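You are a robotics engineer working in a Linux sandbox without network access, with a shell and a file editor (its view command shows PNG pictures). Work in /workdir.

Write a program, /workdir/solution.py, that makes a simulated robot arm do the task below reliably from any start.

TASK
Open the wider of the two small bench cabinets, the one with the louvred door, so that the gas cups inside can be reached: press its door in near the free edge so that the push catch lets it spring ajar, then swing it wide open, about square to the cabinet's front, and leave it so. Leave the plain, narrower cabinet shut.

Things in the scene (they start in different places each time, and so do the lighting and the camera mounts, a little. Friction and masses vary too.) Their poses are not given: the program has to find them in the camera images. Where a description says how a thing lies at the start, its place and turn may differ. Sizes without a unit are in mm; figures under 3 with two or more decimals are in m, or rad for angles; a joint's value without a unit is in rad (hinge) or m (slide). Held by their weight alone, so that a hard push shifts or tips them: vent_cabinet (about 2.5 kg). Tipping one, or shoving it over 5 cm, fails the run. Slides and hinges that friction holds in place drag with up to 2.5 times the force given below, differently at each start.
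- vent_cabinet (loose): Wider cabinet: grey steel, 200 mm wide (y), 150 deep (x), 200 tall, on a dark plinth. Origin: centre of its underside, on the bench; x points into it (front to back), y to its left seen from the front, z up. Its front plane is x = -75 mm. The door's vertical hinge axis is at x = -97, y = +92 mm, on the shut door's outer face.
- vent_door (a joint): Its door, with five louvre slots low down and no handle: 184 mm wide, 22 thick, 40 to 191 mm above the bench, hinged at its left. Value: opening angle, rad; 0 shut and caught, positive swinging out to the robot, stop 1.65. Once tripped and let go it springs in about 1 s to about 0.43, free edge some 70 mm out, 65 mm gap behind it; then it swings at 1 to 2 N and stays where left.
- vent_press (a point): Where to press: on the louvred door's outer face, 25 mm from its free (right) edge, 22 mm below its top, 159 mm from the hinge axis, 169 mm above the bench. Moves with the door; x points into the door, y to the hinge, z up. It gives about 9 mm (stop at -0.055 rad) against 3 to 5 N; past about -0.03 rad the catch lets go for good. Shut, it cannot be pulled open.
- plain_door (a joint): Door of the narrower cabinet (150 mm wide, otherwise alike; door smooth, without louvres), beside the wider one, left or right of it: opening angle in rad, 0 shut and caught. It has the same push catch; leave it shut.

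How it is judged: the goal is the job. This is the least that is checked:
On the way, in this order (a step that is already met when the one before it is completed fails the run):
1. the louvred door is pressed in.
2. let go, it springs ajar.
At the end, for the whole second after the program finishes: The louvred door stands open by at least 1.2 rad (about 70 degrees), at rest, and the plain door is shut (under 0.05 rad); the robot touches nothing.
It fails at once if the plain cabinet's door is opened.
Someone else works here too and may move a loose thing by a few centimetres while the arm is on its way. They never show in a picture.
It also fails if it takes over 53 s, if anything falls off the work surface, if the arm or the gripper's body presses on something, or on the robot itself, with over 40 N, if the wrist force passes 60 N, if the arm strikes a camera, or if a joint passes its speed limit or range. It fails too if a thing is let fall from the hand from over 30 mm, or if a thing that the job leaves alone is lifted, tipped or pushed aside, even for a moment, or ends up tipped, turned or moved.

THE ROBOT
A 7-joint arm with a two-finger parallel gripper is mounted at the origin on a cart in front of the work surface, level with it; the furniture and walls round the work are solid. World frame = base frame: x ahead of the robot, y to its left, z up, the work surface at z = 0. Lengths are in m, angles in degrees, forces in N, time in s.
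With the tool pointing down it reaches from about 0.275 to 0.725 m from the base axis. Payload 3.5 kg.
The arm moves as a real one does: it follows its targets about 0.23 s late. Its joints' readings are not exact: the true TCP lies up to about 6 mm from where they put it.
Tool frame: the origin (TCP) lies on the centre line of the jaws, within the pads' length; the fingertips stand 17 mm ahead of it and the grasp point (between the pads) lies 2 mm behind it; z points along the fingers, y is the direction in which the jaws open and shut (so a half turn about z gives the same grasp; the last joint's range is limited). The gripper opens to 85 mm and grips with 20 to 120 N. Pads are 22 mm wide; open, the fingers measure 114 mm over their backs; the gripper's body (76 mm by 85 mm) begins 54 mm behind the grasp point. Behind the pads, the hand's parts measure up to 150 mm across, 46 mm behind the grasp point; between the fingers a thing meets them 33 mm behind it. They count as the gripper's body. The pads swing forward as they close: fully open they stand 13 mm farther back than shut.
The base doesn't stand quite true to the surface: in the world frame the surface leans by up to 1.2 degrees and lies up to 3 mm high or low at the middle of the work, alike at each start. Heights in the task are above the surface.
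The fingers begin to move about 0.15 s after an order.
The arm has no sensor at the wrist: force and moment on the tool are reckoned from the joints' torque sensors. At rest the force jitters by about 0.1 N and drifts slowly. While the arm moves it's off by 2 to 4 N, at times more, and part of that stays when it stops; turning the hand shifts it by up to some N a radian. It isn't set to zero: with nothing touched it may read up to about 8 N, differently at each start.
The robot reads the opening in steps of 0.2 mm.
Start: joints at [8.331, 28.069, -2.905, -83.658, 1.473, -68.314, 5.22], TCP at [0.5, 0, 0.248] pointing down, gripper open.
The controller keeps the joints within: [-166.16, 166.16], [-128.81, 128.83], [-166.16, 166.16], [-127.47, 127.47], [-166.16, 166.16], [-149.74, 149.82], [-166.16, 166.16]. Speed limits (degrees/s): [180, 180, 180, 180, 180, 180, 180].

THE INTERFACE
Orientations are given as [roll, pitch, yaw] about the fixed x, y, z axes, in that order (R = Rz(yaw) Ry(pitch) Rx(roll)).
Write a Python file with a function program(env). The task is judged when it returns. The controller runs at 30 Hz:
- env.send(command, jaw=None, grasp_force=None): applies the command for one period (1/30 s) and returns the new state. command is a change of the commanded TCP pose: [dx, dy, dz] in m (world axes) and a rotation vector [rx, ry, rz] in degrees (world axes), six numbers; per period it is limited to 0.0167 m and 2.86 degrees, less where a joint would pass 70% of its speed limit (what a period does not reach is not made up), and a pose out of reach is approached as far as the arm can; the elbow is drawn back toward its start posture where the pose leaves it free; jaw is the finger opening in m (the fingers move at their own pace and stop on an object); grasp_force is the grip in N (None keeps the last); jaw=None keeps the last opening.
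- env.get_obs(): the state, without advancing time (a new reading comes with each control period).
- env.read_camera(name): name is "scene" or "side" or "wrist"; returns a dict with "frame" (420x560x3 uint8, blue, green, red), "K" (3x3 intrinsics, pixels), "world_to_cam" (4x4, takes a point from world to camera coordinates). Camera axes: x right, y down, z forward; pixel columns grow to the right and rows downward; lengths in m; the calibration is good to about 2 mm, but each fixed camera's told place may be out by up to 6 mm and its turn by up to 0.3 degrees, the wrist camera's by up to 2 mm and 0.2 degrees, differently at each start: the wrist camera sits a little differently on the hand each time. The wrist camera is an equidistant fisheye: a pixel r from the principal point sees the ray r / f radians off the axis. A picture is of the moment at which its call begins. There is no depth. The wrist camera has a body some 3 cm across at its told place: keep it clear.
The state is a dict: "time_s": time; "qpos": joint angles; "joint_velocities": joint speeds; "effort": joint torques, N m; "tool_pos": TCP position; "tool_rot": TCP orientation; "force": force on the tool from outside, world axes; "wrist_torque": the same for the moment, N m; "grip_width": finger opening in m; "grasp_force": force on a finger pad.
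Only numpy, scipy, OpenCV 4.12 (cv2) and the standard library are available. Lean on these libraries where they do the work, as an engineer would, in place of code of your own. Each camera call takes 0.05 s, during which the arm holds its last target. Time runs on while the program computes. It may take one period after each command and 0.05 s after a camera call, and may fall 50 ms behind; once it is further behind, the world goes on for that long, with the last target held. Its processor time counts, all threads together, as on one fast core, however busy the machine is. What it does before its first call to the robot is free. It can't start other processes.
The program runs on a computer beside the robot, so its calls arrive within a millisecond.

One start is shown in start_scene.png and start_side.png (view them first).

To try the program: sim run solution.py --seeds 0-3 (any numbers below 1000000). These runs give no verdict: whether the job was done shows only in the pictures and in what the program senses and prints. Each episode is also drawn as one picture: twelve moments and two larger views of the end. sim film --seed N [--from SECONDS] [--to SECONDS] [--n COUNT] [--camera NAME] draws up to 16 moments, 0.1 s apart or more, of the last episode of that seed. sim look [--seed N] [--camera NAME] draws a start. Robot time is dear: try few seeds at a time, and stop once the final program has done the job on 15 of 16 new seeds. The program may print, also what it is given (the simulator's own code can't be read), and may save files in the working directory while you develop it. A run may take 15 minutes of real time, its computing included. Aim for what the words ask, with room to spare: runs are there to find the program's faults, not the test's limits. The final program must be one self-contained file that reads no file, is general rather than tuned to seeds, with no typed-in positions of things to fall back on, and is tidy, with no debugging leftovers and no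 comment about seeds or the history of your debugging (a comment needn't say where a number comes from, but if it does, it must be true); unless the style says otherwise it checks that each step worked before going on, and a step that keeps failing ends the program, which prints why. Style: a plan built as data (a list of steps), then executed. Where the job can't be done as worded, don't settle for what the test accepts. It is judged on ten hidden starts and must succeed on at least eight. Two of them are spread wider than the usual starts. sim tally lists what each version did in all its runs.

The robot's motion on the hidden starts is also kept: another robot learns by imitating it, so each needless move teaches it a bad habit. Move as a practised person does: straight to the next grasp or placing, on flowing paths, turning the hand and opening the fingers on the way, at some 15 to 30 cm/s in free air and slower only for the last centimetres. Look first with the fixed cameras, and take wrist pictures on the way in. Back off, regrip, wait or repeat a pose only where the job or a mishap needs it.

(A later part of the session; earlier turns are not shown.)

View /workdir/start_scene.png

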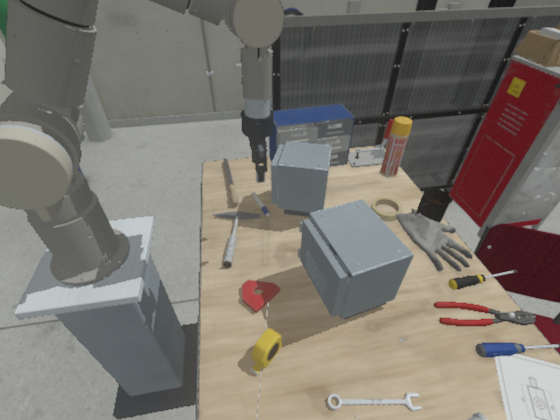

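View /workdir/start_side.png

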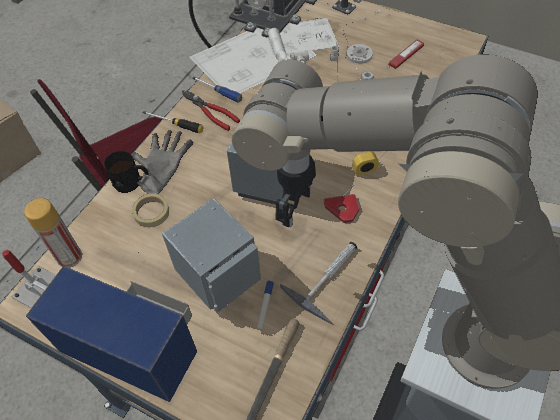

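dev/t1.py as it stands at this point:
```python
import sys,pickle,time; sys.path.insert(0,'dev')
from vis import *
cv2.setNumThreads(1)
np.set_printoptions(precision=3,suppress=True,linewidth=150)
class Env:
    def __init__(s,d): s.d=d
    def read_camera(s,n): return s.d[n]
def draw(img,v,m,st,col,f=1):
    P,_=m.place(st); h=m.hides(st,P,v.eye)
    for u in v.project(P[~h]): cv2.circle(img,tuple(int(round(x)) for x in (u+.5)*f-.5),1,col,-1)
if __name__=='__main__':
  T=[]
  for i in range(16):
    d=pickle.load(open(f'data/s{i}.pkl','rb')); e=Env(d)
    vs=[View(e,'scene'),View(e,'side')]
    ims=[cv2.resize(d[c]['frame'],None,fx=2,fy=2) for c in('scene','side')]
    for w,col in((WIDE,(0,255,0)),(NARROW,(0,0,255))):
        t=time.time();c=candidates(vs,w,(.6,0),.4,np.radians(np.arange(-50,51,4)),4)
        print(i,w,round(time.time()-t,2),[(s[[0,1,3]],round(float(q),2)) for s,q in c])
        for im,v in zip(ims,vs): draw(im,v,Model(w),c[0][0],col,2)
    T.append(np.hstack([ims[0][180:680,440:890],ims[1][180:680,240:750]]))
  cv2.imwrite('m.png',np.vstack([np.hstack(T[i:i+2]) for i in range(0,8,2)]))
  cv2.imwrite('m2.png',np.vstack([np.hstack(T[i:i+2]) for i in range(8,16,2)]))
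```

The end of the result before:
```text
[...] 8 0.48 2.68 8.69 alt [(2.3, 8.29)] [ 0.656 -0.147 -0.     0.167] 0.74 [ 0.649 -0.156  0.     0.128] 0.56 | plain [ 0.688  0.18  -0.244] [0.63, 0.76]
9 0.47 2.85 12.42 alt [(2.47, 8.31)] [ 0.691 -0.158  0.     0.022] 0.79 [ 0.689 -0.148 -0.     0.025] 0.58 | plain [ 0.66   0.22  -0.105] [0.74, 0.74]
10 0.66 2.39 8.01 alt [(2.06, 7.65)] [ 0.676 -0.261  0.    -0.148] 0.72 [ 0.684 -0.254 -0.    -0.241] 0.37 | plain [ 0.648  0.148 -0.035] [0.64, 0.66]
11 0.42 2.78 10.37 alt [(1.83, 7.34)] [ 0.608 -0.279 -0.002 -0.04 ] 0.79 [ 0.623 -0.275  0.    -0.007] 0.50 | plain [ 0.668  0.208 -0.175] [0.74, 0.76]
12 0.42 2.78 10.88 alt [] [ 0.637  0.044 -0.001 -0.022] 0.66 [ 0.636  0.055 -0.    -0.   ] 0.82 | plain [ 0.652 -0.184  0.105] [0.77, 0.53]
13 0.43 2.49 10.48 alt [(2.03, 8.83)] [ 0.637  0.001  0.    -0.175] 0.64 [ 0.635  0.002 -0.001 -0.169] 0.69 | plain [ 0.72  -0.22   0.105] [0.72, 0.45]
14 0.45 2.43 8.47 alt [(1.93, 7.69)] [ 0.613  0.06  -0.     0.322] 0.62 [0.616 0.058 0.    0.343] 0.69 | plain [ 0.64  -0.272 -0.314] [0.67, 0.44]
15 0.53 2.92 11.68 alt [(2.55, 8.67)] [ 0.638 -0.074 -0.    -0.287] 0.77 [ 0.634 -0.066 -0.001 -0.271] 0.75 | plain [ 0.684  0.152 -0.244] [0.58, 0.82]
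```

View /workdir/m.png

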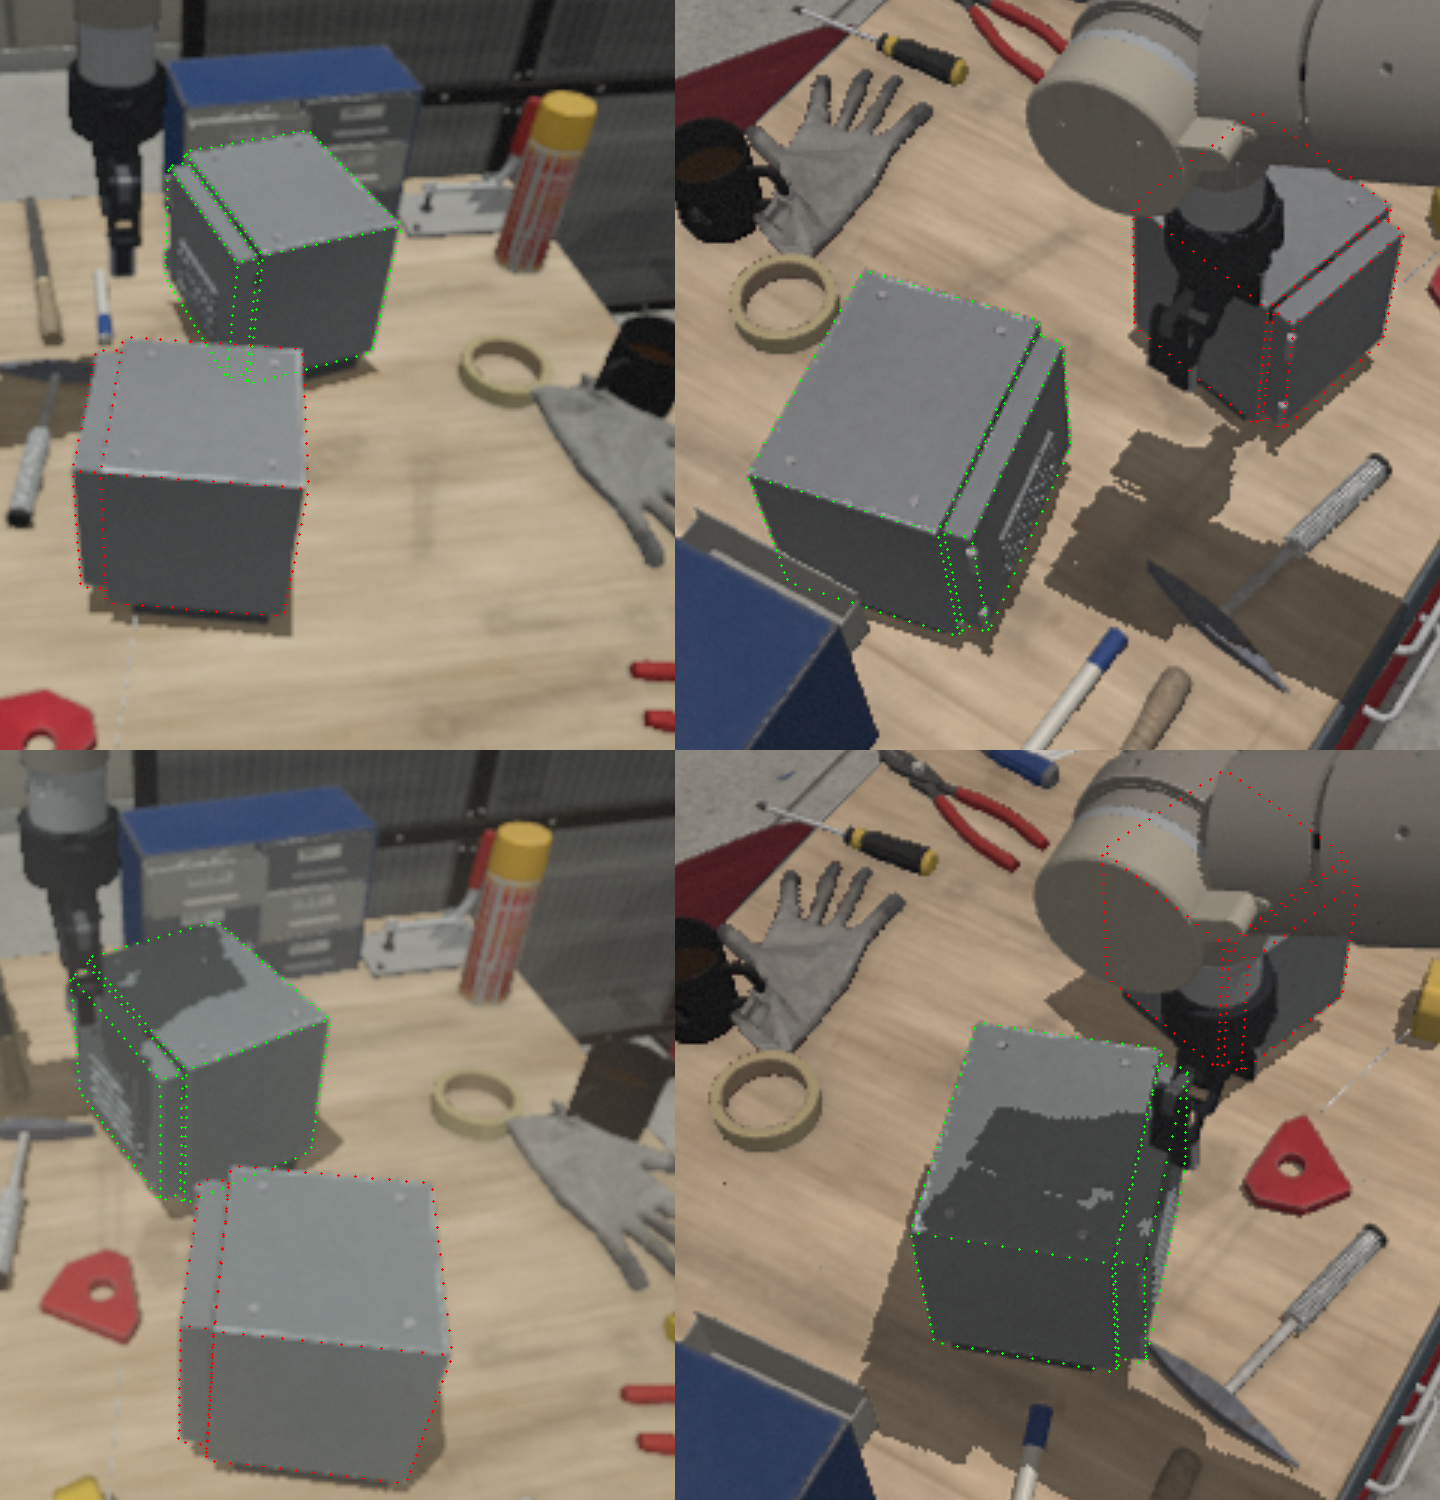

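```bash
cd /workdir; cat > dev/rec.py <<'E'

class _Rec:
    def __init__(s, env): s.e=env; s.log=[]; s.shots=[]
    def get_obs(s): return s.e.get_obs()
    def send(s,c,jaw=None,grasp_force=None):
        o=s.e.send(c,jaw=jaw,grasp_force=grasp_force); s.log.append((np.array(c),o)); return o
    def read_camera(s,n):
        o=s.e.get_obs(); d=s.e.read_camera(n); s.shots.append((n,o,d)); return d
_program=program
def program(env):
    import pickle,hashlib
    np.set_printoptions(precision=4,suppress=True,linewidth=160)
    r=_Rec(env)
    try: _program(r)
    finally:
        h=hashlib.md5(r.shots[0][2]['frame'].tobytes()).hexdigest()[:8]
        pickle.dump((r.log,r.shots),open(f'/workdir/data/r_{h}.pkl','wb')); print('REC',h)
E
cat > dev/run.sh <<'E'
#!/bin/bash
# usage: run.sh program seeds
cd /workdir; cat $1 dev/rec.py > dev/_run.py; sim run dev/_run.py --seeds $2 > o.txt; cat o.txt
python3 - <<'P'
import re,os
for b in re.split(r'(?m)^(?=seed )',open('o.txt').read()):
    m=re.match(r'seed (\d+):.*?REC (\w+)',b,re.S)
    if m and os.path.exists(f'data/r_{m[2]}.pkl'): os.replace(f'data/r_{m[2]}.pkl',f'data/run{m[1]}.pkl')
P
E
chmod +x dev/run.sh
cat dev/vis.py > dev/exp1.py; cat >> dev/exp1.py <<'E'

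def hand(yaw,tilt): return Rotation.from_euler('xyz',[np.pi,-tilt,yaw])
def program(env):
    vs=[View(env,'scene'),View(env,'side')]
    R={}
    for w in (WIDE,NARROW):
        m=Model(w);R[w]=[]
        for s,q in candidates(vs,w,(.6,0),.4,np.radians(np.arange(-50,51,4)),8):
            R[w].append([refine(v,m,s,np.array([.02,.02,.003,.1,.001])) for v in vs])
    a,b=max([(a,b) for a in R[WIDE] for b in R[NARROW] if np.linalg.norm(a[0][0][:2]-b[0][0][:2])>.17],key=lambda p:sum(x[1] for x in p[0]+p[1]))
    st=a[0][0]; m=Model(WIDE); print(st)
    o=env.get_obs()
    for i in range(5): o=env.send([0]*6)
    S=dict(p=np.array(o['tool_pos']),r=Rotation.from_euler('xyz',o['tool_rot'],degrees=True),o=o)
    def tip(): return S['p']+S['r'].apply([0,0,.017])
    def cmd(t,r):
        p=t-r.apply([0,0,.017])
        S['o']=env.send(np.r_[p-S['p'],(r*S['r'].inv()).as_rotvec(degrees=True)],jaw=0.0); S['p']=p;S['r']=r
    def door(x,y,z,ang=0):
        s=st.copy(); s[4]=ang; Rr,og=m.frames(s)[1]; return Rr@np.array([x,y,z])+og
    def bez(P,r1,T,cam=0,wait=0):
        from scipy.interpolate import BPoly
        B=BPoly(np.array([tip()]+P)[:,None,:],[0,1]); r0=S['r']; dv=(r1*r0.inv()).as_rotvec(); n=int(T*30)
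        for i in range(1,n+1+wait):
            u=min(i/n,1);u=u*u*(3-2*u); cmd(B(u),Rotation.from_rotvec(dv*u)*r0)
            if cam and i%cam==0: env.read_camera('wrist'); env.read_camera('scene')
    tilt=np.radians(20)
    G=door(-.045,-.159,.169); H=G.copy();H[2]=.25; M=.4*tip()+.6*H;M[2]=.25
    bez([M,H,G],hand(st[3],tilt),2.0,8,16)
    v=View(env,'wrist'); vv=View(env,'scene')
    print('scene',refine(vv,m,st,np.array([.02,.02,.003,.1,.001])))
    st0=st
    for k in range(2):
        st,q=refine(v,m,st,np.array([.02,.02,.005,.1,.001])); print('wrist',st,q)
    if q<.5 or np.abs(st-st0)[:2].max()>.016: return
    r=hand(st[3],tilt)
    meas=lambda: np.array(S['o']['tool_pos'])+Rotation.from_euler('xyz',S['o']['tool_rot'],degrees=True).apply([0,0,.017])
    off=tip()-meas(); print('off',off)
    bez([door(-.022,-.159,.169)+off],r,.5)
    ax=rot_z(st[3])[:,0]; F=[]
    for i in range(200):
        d=-.012+i*.0004
        cmd(door(d-.0103,-.159,.169)+off,r); f=-np.dot(S['o']['force'],ax); F.append(f)
        print(f"{S['o']['time_s']:.2f} cmd {d*1e3:.1f} act {np.dot(meas()-door(-.0103,-.159,.169),ax)*1e3:.1f} f {f:.2f}")
        if d>.013 or (i>20 and f-np.mean(F[12:20])>7.5): break
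    env.read_camera('wrist')
    bez([door(-.04,-.159,.175)+off,door(-.04,-.159,.23)+off,door(-.012,-.155,.225)+off],r,.8,6,40)
    env.read_camera('side')
E
dev/run.sh dev/exp1.py 0
```

```text
seed 0: ran (11.48 s, 0.52 s of it while the program computed)
  peaks (forces smoothed over 0.04 s; joint_speed as a share of its limit): {'wrist_N': 4.1, 'joint_speed': 0.2}
  printed:
    [ 0.667  -0.0805  0.001   0.3399  0.    ]
    scene (array([ 0.667 , -0.0804,  0.0015,  0.3353,  0.    ]), 0.6507584452629089)
    wrist [ 0.6678 -0.0868  0.0004  0.348   0.    ] 0.7312331199645996
    wrist [ 0.6679 -0.0869  0.0002  0.3485  0.    ] 0.7341123223304749
    off [-0.0029  0.001  -0.0021]
    4.85 cmd -12.0 act -18.0 f 0.15
    4.88 cmd -11.6 act -16.5 f 0.10
    4.92 cmd -11.2 act -15.2 f -0.33
    4.95 cmd -10.8 act -14.3 f -0.06
    4.98 cmd -10.4 act -13.6 f 0.50
    5.02 cmd -10.0 act -13.1 f 0.73
    5.05 cmd -9.6 act -12.7 f 0.48
    5.08 cmd -9.2 act -12.3 f 0.50
    5.12 cmd -8.8 act -11.8 f 0.81
    5.15 cmd -8.4 act -11.3 f 1.02
    5.18 cmd -8.0 act -10.8 f 1.43
    5.22 cmd -7.6 act -10.3 f 1.28
    5.25 cmd -7.2 act -9.8 f 1.31
    5.28 cmd -6.8 act -9.4 f 1.04
    5.32 cmd -6.4 act -9.0 f 0.66
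    5.35 cmd -6.0 act -8.6 f 0.76
    5.38 cmd -5.6 act -8.1 f 0.60
    5.42 cmd -5.2 act -7.7 f 0.86
    5.45 cmd -4.8 act -7.3 f 0.83
    5.48 cmd -4.4 act -6.9 f 0.65
    5.52 cmd -4.0 act -6.5 f 0.70
    5.55 cmd -3.6 act -6.1 f 0.49
    5.58 cmd -3.2 act -5.7 f 0.72
    5.62 cmd -2.8 act -5.3 f 0.95
    5.65 cmd -2.4 act -4.9 f 0.93
    5.68 cmd -2.0 act -4.5 f 0.84
    5.72 cmd -1.6 act -4.1 f 0.35
    5.75 cmd -1.2 act -3.7 f 0.28
    5.78 cmd -0.8 act -3.3 f 0.42
    5.82 cmd -0.4 act -2.9 f 0.43
    5.85 cmd 0.0 act -2.5 f 0.16
    5.88 cmd 0.4 act -2.1 f -0.04
    5.92 cmd 0.8 act -1.7 f 0.14
    5.95 cmd 1.2 act -1.3 f -0.01
    5.98 cmd 1.6 act -0.9 f 0.15
    6.02 cmd 2.0 act -0.5 f 0.05
    6.05 cmd 2.4 act -0.1 f 0.18
    6.08 cmd 2.8 act 0.3 f -0.10
    6.12 cmd 3.2 act 0.7 f -0.11
    6.15 cmd 3.6 act 1.1 f -0.37
    6.18 cmd 4.0 act 1.5 f -0.38
    6.22 cmd 4.4 act 1.9 f -0.51
    6.25 cmd 4.8 act 2.3 f -0.33
    6.28 cmd 5.2 act 2.6 f 1.00
    6.32 cmd 5.6 act 2.8 f 1.14
    6.35 cmd 6.0 act 3.1 f 0.88
    6.38 cmd 6.4 act 3.6 f 0.85
    6.42 cmd 6.8 act 4.0 f 2.23
    6.45 cmd 7.2 act 4.3 f 2.34
    6.48 cmd 7.6 act 4.6 f 2.34
    6.52 cmd 8.0 act 5.0 f 2.53
    6.55 cmd 8.4 act 5.5 f 2.57
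    6.58 cmd 8.8 act 6.0 f 2.50
    6.62 cmd 9.2 act 6.5 f 2.64
    6.65 cmd 9.6 act 6.9 f 2.59
    6.68 cmd 10.0 act 7.3 f 2.51
    6.72 cmd 10.4 act 7.8 f 2.43
    6.75 cmd 10.8 act 8.2 f 2.51
    6.78 cmd 11.2 act 8.6 f 3.05
    6.82 cmd 11.6 act 9.0 f 3.15
    6.85 cmd 12.0 act 9.4 f 2.92
    6.88 cmd 12.4 act 9.8 f 2.81
    6.92 cmd 12.8 act 10.3 f 3.05
    6.95 cmd 13.2 act 10.7 f 3.28
    REC 985d7538
seed 0 drawn, picture: /workdir/pics/film_17_0.png
1 run
```

View /workdir/pics/film_17_0.png

```bash
cd /workdir; cat > dev/shots.py <<'E'
import sys,pickle,cv2,numpy as np
log,sh=pickle.load(open(f'data/run{sys.argv[1]}.pkl','rb'))
W=[]
for n,o,d in sh:
    if n==sys.argv[2]:
        f=d['frame'].copy(); cv2.putText(f,f"{o['time_s']:.2f}",(5,25),0,.8,(0,255,255),2); W.append(f)
W=W[-16:]
while len(W)%4: W.append(W[0]*0)
cv2.imwrite('m.png',cv2.resize(np.vstack([np.hstack(W[i:i+4]) for i in range(0,len(W),4)]),None,fx=.85,fy=.85,interpolation=cv2.INTER_AREA))
E
python3 dev/shots.py 0 wrist; python3 - <<'E'
import pickle,numpy as np
np.set_printoptions(precision=2,suppress=True,linewidth=160)
log,sh=pickle.load(open('data/run0.pkl','rb'))
p=np.array(log[0][1]['tool_pos'])*1
for i,(c,o) in enumerate(log):
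    p=p+c[:3]
    if i<8 or i%4==0: print(f"{o['time_s']:.2f}",p*1e3,(o['tool_pos']-p)*1e3,o['tool_rot'],o['force'],o['wrist_torque'],o['grip_width'])
E
```

View /workdir/m.png

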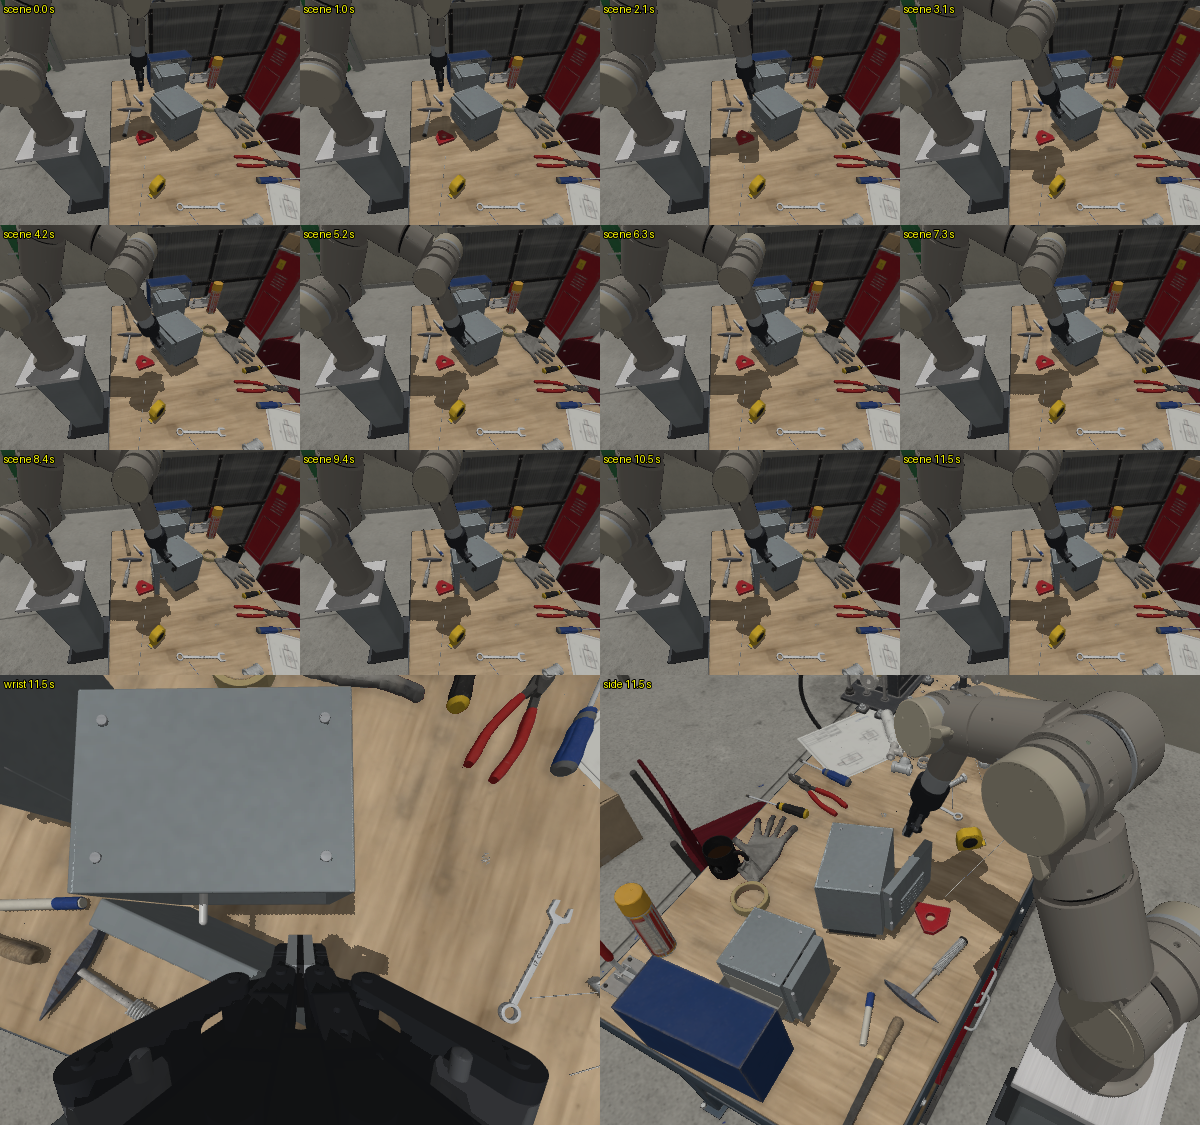

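```text
0.65 [497.1    0.78 246.09] [0. 0. 0.] [-179.94    0.38    0.05] [ 2.57  3.13 -5.83] [ 0.27 -0.38 -0.08] 0.085324
0.68 [497.1    0.78 246.09] [ 0.  0. -0.] [-179.94    0.38    0.05] [ 2.55  3.07 -5.84] [ 0.26 -0.38 -0.1 ] 0.085324
0.72 [497.1    0.78 246.09] [-0. -0. -0.] [-179.94    0.38    0.05] [ 2.59  3.17 -5.89] [ 0.26 -0.39 -0.09] 0.085324
0.75 [497.1    0.78 246.09] [-0.   -0.01 -0.  ] [-179.94    0.38    0.05] [ 2.68  3.18 -5.8 ] [ 0.28 -0.38 -0.09] 0.085324
0.78 [497.1    0.78 246.09] [-0.   -0.01 -0.  ] [-179.94    0.38    0.05] [ 2.55  3.27 -5.91] [ 0.28 -0.39 -0.09] 0.085324
0.82 [497.18   0.5  246.14] [-0.08  0.28 -0.05] [-179.94    0.38    0.05] [ 2.63  3.12 -5.9 ] [ 0.29 -0.4  -0.09] 0.085324
0.85 [497.42  -0.34 246.29] [-0.32  1.13 -0.2 ] [-179.94    0.38    0.05] [ 2.66  3.18 -5.82] [ 0.28 -0.39 -0.08] 0.085324
0.88 [497.82  -1.72 246.54] [-0.72  2.5  -0.45] [-179.94    0.38    0.05] [ 2.62  3.17 -5.83] [ 0.27 -0.39 -0.09] 0.085324
0.92 [498.36  -3.61 246.88] [-1.26  4.38 -0.79] [-179.94    0.38    0.05] [ 2.7   3.23 -5.84] [ 0.27 -0.4  -0.09] 0.085324
1.05 [501.84 -15.76 248.98] [-3.99 15.05 -2.35] [-179.91    0.27    0.33] [ 2.5   4.36 -6.52] [ 0.41 -0.39 -0.08] 0.070882
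1.28 [507.03 -33.94 251.86] [-3.61 19.48 -1.4 ] [-179.89   -0.76    0.86] [ 2.18  4.58 -5.52] [ 0.5  -0.29 -0.05] 0.036188
1.42 [513.37 -56.22 254.82] [-6.3  30.59 -2.48] [-179.76   -1.5     1.59] [ 1.64  6.44 -7.25] [ 0.71 -0.15  0.02] 0.01494
1.65 [520.28 -80.63 257.05] [-6.15 27.   -0.71] [-179.61   -3.17    2.93] [ 3.22  6.21 -7.42] [ 0.61 -0.35 -0.06] 0.0
1.78 [ 527.21 -105.26  257.7 ] [-8.16 35.75  0.22] [-179.45   -4.32    4.15] [ 1.6   5.71 -6.35] [ 0.6  -0.09  0.01] 0.0
2.02 [ 533.65 -128.41  256.03] [-6.2  26.36  4.  ] [-179.31   -6.66    6.13] [ 0.61  6.46 -6.89] [0.66 0.19 0.12] 0.0
2.15 [ 539.22 -148.7   251.49] [-6.56 30.97  8.73] [-179.23   -8.18    7.62] [ 0.57  6.2  -7.33] [0.59 0.25 0.14] 0.0
2.38 [ 543.63 -165.19  243.9 ] [-3.27 18.66 12.81] [-179.28  -10.83    9.89] [-0.26  5.34 -7.36] [0.41 0.45 0.19] 0.0
2.52 [ 546.8  -177.44  233.56] [-1.53 18.78 19.59] [-179.39  -12.45   11.42] [ 1.02  4.34 -5.92] [0.31 0.27 0.11] 0.0
2.75 [ 548.77 -185.57  221.34] [ 0.02  8.18 19.14] [-179.5   -14.75   13.65] [-0.39  4.39 -5.68] [0.29 0.5  0.19] 0.0
2.88 [ 549.75 -190.18  208.61] [ 1.78  6.2  24.52] [-179.7   -16.15   15.  ] [ 0.48  4.33 -5.05] [0.31 0.41 0.17] 0.0
3.12 [ 550.05 -192.24  197.18] [ 2.24  0.16 18.97] [-179.85  -17.98   16.85] [ 1.1   4.61 -5.89] [0.28 0.37 0.15] 0.0
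3.25 [ 550.02 -192.84  189.02] [ 3.61 -0.91 19.21] [179.96 -18.95  17.83] [ 0.4   3.68 -4.22] [0.2  0.46 0.15] 0.0
3.48 [ 549.97 -192.91  185.98] [ 2.95 -1.58  8.64] [179.95 -19.93  18.91] [-1.92  4.66 -4.4 ] [0.33 0.81 0.36] 0.0
3.62 [ 549.97 -192.91  185.98] [ 3.18 -1.2   4.98] [179.92 -20.24  19.24] [-1.67  4.04 -5.84] [0.14 0.86 0.3 ] 0.0
3.85 [ 549.97 -192.91  185.98] [ 3.19 -0.75  2.84] [179.93 -20.38  19.43] [-1.44  3.82 -5.55] [0.1  0.81 0.29] 0.0
3.98 [ 549.97 -192.91  185.98] [ 3.28 -0.45  2.49] [179.96 -20.41  19.46] [-1.52  4.02 -5.49] [0.14 0.85 0.3 ] 0.0
4.22 [ 549.97 -192.91  185.98] [ 2.75 -1.    2.06] [179.99 -20.38  19.38] [-0.81  4.9  -5.6 ] [0.29 0.73 0.29] 0.0
4.45 [ 553.59 -192.67  185.46] [-1.12 -1.04  2.33] [179.99 -20.35  19.39] [-0.78  4.44 -6.23] [0.13 0.74 0.28] 0.0
4.58 [ 561.31 -192.15  184.37] [-7.05 -1.28  3.09] [179.99 -20.39  19.41] [-1.3   4.19 -5.94] [0.14 0.81 0.29] 0.0
4.72 [ 568.45 -191.67  183.36] [-8.93 -2.43  3.78] [179.95 -20.38  19.44] [-2.04  4.27 -5.32] [0.21 0.88 0.35] 0.0
4.85 [ 570.31 -191.63  183.06] [-3.56 -1.28  2.81] [179.98 -20.38  19.7 ] [-1.47  3.61 -6.16] [0.03 0.86 0.3 ] 0.0
4.98 [ 571.81 -191.08  183.06] [-0.6  -1.25  2.  ] [179.99 -20.37  19.84] [-1.96  3.93 -6.76] [0.03 0.96 0.34] 0.0
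5.12 [ 573.32 -190.53  183.06] [-0.15 -1.69  2.12] [179.97 -20.36  19.87] [-2.22  3.74 -6.36] [0.04 0.97 0.35] 0.0
5.25 [ 574.82 -189.99  183.06] [ 0.21 -1.7   2.29] [179.96 -20.38  19.9 ] [-2.49  3.01 -5.89] [-0.04  0.98  0.32] 0.0
5.38 [ 576.33 -189.44  183.06] [ 0.3  -1.68  2.24] [179.96 -20.38  19.9 ] [-2.06  3.9  -5.73] [0.1  0.93 0.34] 0.0
5.52 [ 577.83 -188.9   183.06] [ 0.34 -1.67  2.2 ] [179.96 -20.38  19.91] [-1.84  3.01 -6.08] [-0.03  0.89  0.28] 0.0
5.65 [ 579.33 -188.35  183.06] [ 0.37 -1.66  2.18] [179.96 -20.38  19.91] [-2.19  3.31 -6.12] [-0.03  0.96  0.31] 0.0
5.78 [ 580.84 -187.8   183.06] [ 0.38 -1.66  2.18] [179.96 -20.38  19.91] [-1.64  3.27 -6.08] [-0.    0.87  0.27] 0.0
5.92 [ 582.34 -187.26  183.06] [ 0.38 -1.66  2.17] [179.96 -20.38  19.91] [-1.27  3.07 -6.24] [-0.06  0.84  0.24] 0.0
6.05 [ 583.85 -186.71  183.06] [ 0.38 -1.65  2.17] [179.96 -20.38  19.91] [-1.54  3.71 -6.27] [0.04 0.85 0.3 ] 0.0
6.18 [ 585.35 -186.16  183.06] [ 0.38 -1.66  2.17] [179.96 -20.38  19.91] [-1.08  4.08 -6.67] [0.07 0.81 0.28] 0.0
6.32 [ 586.85 -185.62  183.06] [ 0.09 -1.8   2.1 ] [179.97 -20.34  19.91] [-2.61  3.85 -5.84] [0.06 1.04 0.3 ] -0.0
6.45 [ 588.36 -185.07  183.06] [-0.05 -1.86  2.09] [179.97 -20.33  19.9 ] [-3.82  3.64 -4.7 ] [0.04 1.18 0.32] -0.0
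6.58 [ 589.86 -184.53  183.06] [ 0.07 -1.79  2.11] [179.97 -20.34  19.91] [-4.07  3.86 -4.58] [0.1  1.24 0.36] -0.0
6.72 [ 591.36 -183.98  183.06] [ 0.21 -1.7   2.11] [179.97 -20.36  19.91] [-4.16  4.35 -4.78] [0.18 1.27 0.39] 0.0
6.85 [ 592.87 -183.43  183.06] [ 0.26 -1.64  2.11] [179.97 -20.36  19.92] [-4.75  4.53 -5.18] [0.17 1.41 0.43] 0.0
7.03 [ 593.39 -183.24  183.15] [ 1.8  -1.01  2.  ] [179.97 -20.36  19.92] [-6.24  3.88 -4.65] [0.06 1.62 0.44] 0.0
7.17 [ 581.93 -187.4   186.77] [14.02  2.94 -1.54] [179.93 -20.37  19.91] [-5.13  3.82 -4.96] [0.06 1.44 0.41] 0.0
7.40 [ 567.35 -192.57  200.01] [ 18.57   5.9  -10.94] [179.98 -20.37  20.07] [-0.18  3.58 -6.74] [-0.01  0.68  0.16] 0.0
7.63 [ 561.49 -194.07  220.28] [  9.04   0.61 -13.53] [179.92 -20.37  19.9 ] [-0.33  5.15 -6.92] [0.21 0.67 0.23] 0.0
7.77 [ 566.53 -190.87  235.48] [ -0.85  -3.14 -19.22] [179.99 -20.34  19.91] [ 0.65  4.9  -8.01] [0.15 0.54 0.17] 0.0
8.00 [ 575.55 -185.99  239.38] [-5.26 -6.79 -3.42] [179.87 -20.5   19.83] [-0.76  3.88 -5.65] [0.04 0.75 0.27] 0.0
8.23 [ 578.63 -184.35  239.06] [ 0.06 -2.65  2.78] [179.85 -20.51  19.96] [-1.35  3.27 -5.03] [0.   0.83 0.29] 0.0
8.37 [ 578.63 -184.35  239.06] [ 1.75 -1.21  2.04] [179.96 -20.39  19.93] [-1.74  2.76 -4.76] [-0.01  0.83  0.26] 0.0
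8.60 [ 578.63 -184.35  239.06] [ 2.6  -0.98  2.21] [179.96 -20.38  19.89] [-1.76  3.07 -4.78] [0.04 0.81 0.29] 0.0
8.83 [ 578.63 -184.35  239.06] [ 2.8  -0.83  2.2 ] [179.96 -20.38  19.9 ] [-1.86  3.16 -4.83] [0.04 0.83 0.28] 0.0
8.97 [ 578.63 -184.35  239.06] [ 2.86 -0.78  2.2 ] [179.96 -20.38  19.91] [-1.93  3.07 -4.78] [0.03 0.84 0.29] 0.0
9.20 [ 578.63 -184.35  239.06] [ 2.92 -0.7   2.19] [179.96 -20.38  19.92] [-1.98  2.97 -4.78] [0.04 0.85 0.29] 0.0
9.43 [ 578.63 -184.35  239.06] [ 2.95 -0.65  2.19] [179.96 -20.38  19.92] [-1.97  2.93 -4.78] [0.04 0.86 0.29] 0.0
9.57 [ 578.63 -184.35  239.06] [ 2.97 -0.63  2.18] [179.96 -20.38  19.93] [-1.95  2.95 -4.76] [0.01 0.85 0.28] 0.0
9.80 [ 578.63 -184.35  239.06] [ 3.   -0.59  2.18] [179.96 -20.38  19.93] [-1.94  2.79 -4.84] [-0.01  0.85  0.26] 0.0
10.03 [ 578.63 -184.35  239.06] [ 3.02 -0.55  2.17] [179.96 -20.38  19.94] [-2.05  2.64 -4.72] [-0.03  0.87  0.28] 0.0
```

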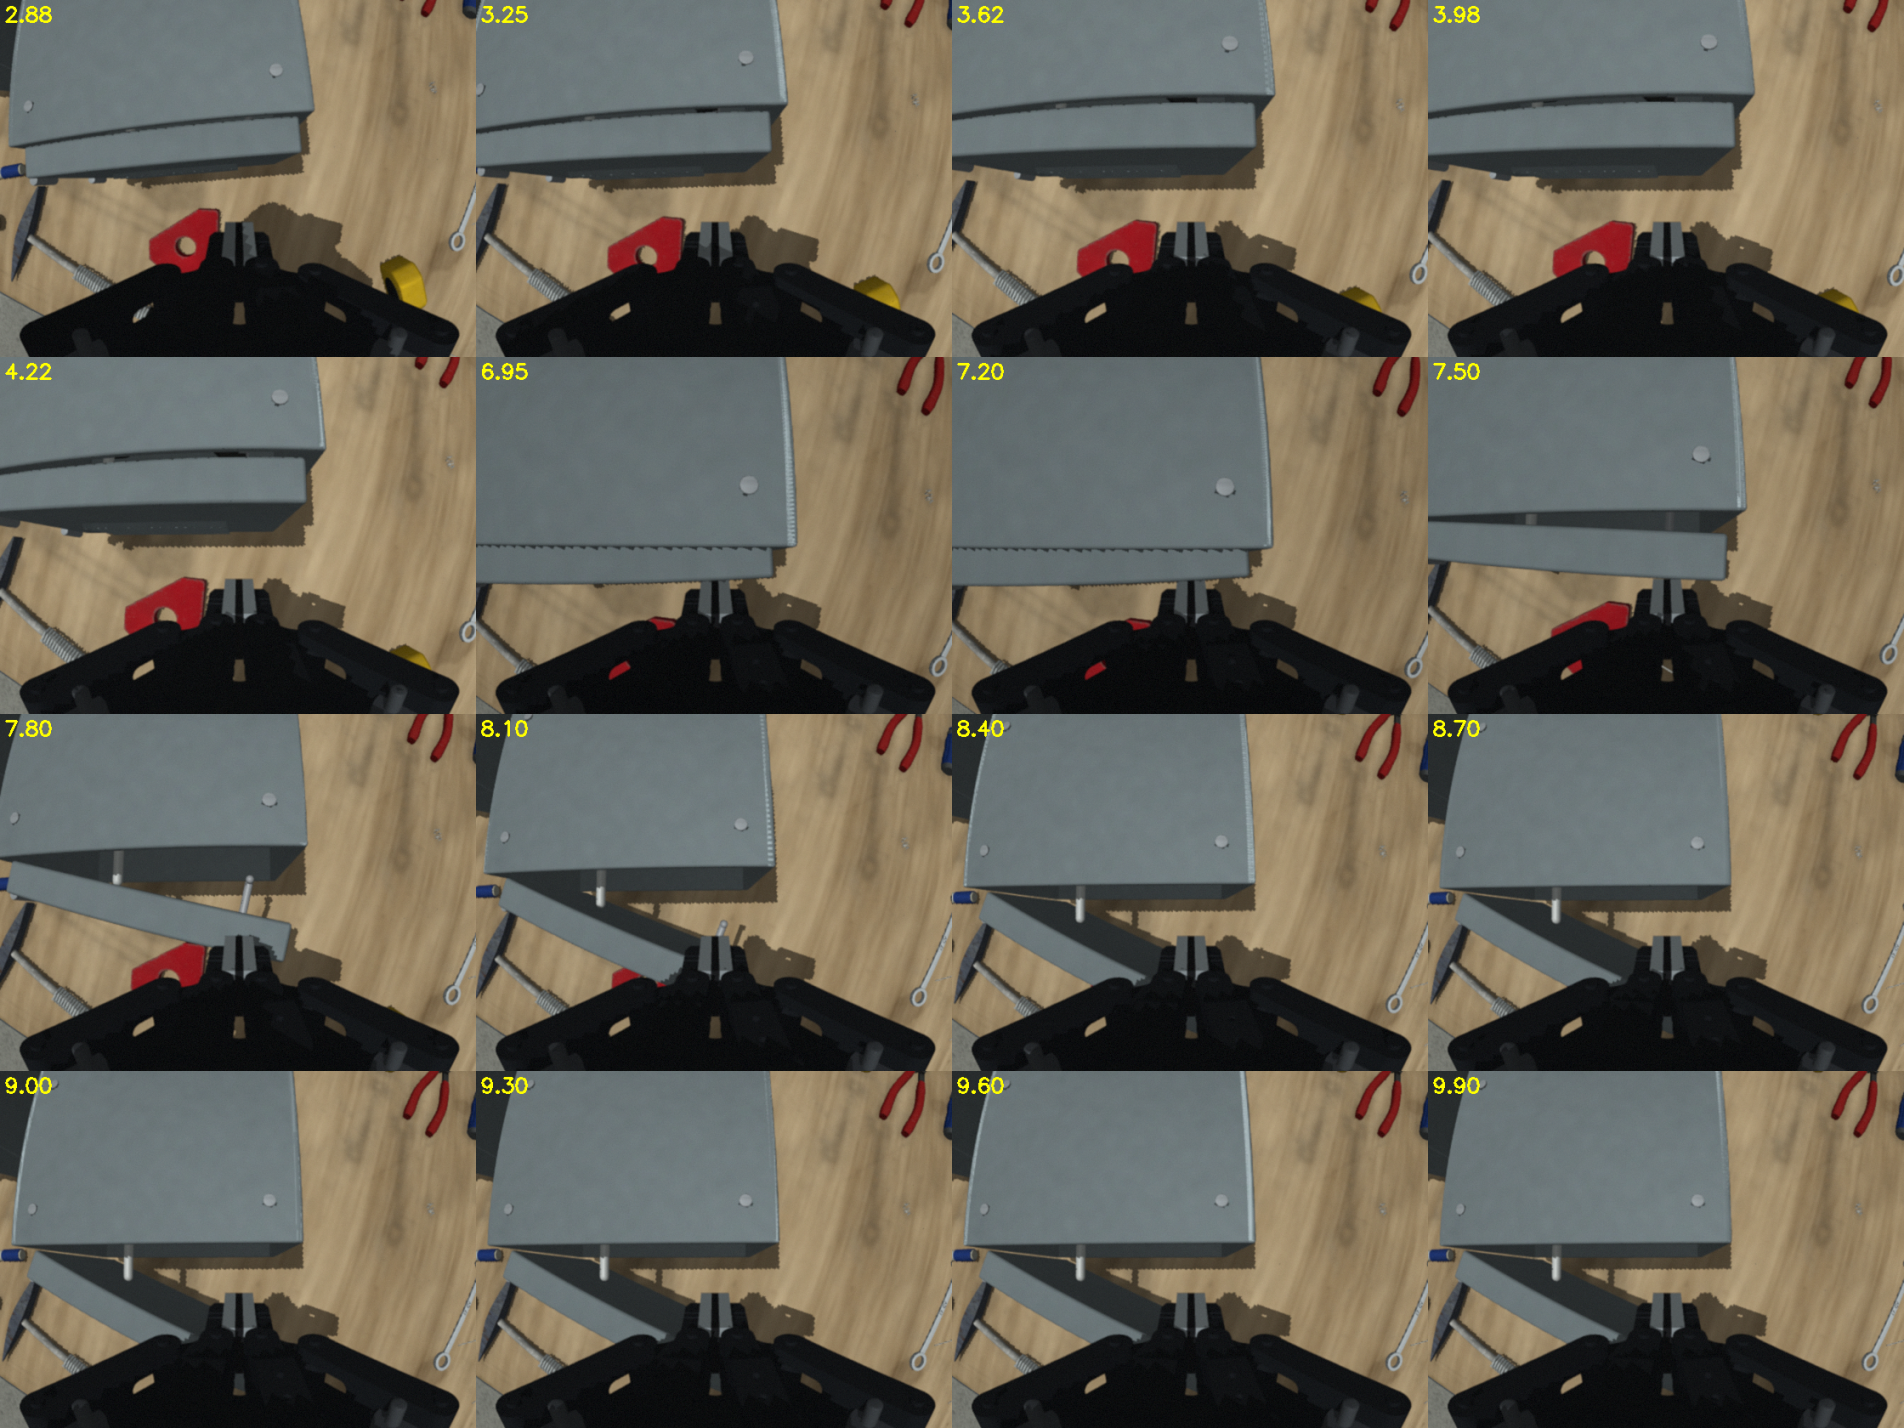

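```bash
cd /workdir; cat > dev/t3.py <<'E'
from t1 import *
from scipy.optimize import least_squares
log,sh=pickle.load(open('data/run0.pkl','rb'))
m=Model(WIDE); st=np.array([0.6679,-0.0869,0.0002,0.3485,0])
for n,o,d in sh:
    if n!='wrist' or not 1.5<o['time_s']<7.3: continue
    v=View(Env({n:d}),n); t=time.time()
    s,q=refine(v,m,st,np.array([.02,.02,.01,.1,.05])); print(round(o['time_s'],2),s*1e3,round(q,2),round(time.time()-t,3))
sc=[d for n,o,d in sh if n=='scene'][-1]; sd=sh[-1][2]
w=[d for n,o,d in sh if n=='wrist' and abs(o['time_s']-7.8)<.01][0]
ims=[]
for n,d,c in(('scene',sc,(slice(170,290),slice(260,380))),('side',sd,(slice(130,250),slice(210,330)))):
    ims.append(cv2.resize(cv2.convertScaleAbs(d['frame'][c],alpha=1.6),None,fx=7,fy=7,interpolation=cv2.INTER_CUBIC))
cv2.imwrite('m.png',np.hstack(ims))
# lag model
t=np.array([o['time_s'] for c,o in log]); P=np.array([o['tool_pos'] for c,o in log]); C=P[0]+np.cumsum([c[:3] for c,o in log],0)
tt=np.arange(0,t[-1]+.01,.002); idx=np.searchsorted(t-1/30,tt,side='right')-1; Cc=C[idx.clip(0)]
from scipy.signal import lfilter
def res(x,order):
    y=Cc-C[0]
    for k in range(order): a=np.exp(-.002/x[1]); y=lfilter([1-a],[1,-a],y,axis=0)
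    y=np.stack([np.interp(t-x[0],tt,y[:,k]) for k in range(3)],1)+C[0]
    return ((y+x[2:]-P)[t>1.5]).ravel()*1e3
for order in(1,2,3):
    r=least_squares(res,[.1,.05,0,0,0],args=(order,)); print(order,r.x*1e3,np.std(r.fun),np.abs(r.fun).max())
E
OMP_NUM_THREADS=1 python3 dev/t3.py
```

View /workdir/m.png

```text
1.78 [667.712 -86.906   0.536 341.264 -10.923] 0.78 0.006
2.15 [667.295 -87.061   0.619 342.762  -9.412] 0.78 0.004
2.52 [668.931 -86.698   0.028 350.353   2.651] 0.77 0.005
2.88 [668.638 -86.959  -0.395 351.905   1.434] 0.78 0.004
3.25 [668.837 -87.036  -2.021 349.152   2.553] 0.77 0.004
3.62 [668.414 -86.925  -1.052 349.47    2.477] 0.76 0.004
3.98 [668.56  -86.946  -1.504 349.367   2.854] 0.77 0.004
4.22 [668.564 -86.957  -1.489 349.349   2.857] 0.74 0.004
6.95 [669.54  -87.698  -0.976 339.046 -20.779] 0.65 0.003
7.2 [669.583 -87.384  -0.082 347.661  -7.36 ] 0.56 0.003
1 [152.777  88.6     2.85   -1.154   2.56 ] 0.7509470408856064 2.56149021122265
2 [121.36   60.115   2.846  -1.142   2.563] 0.7419286737805131 2.4249824042877344
3 [98.001 48.145  2.843 -1.135  2.565] 0.7423702073459023 2.5377588511375224
```

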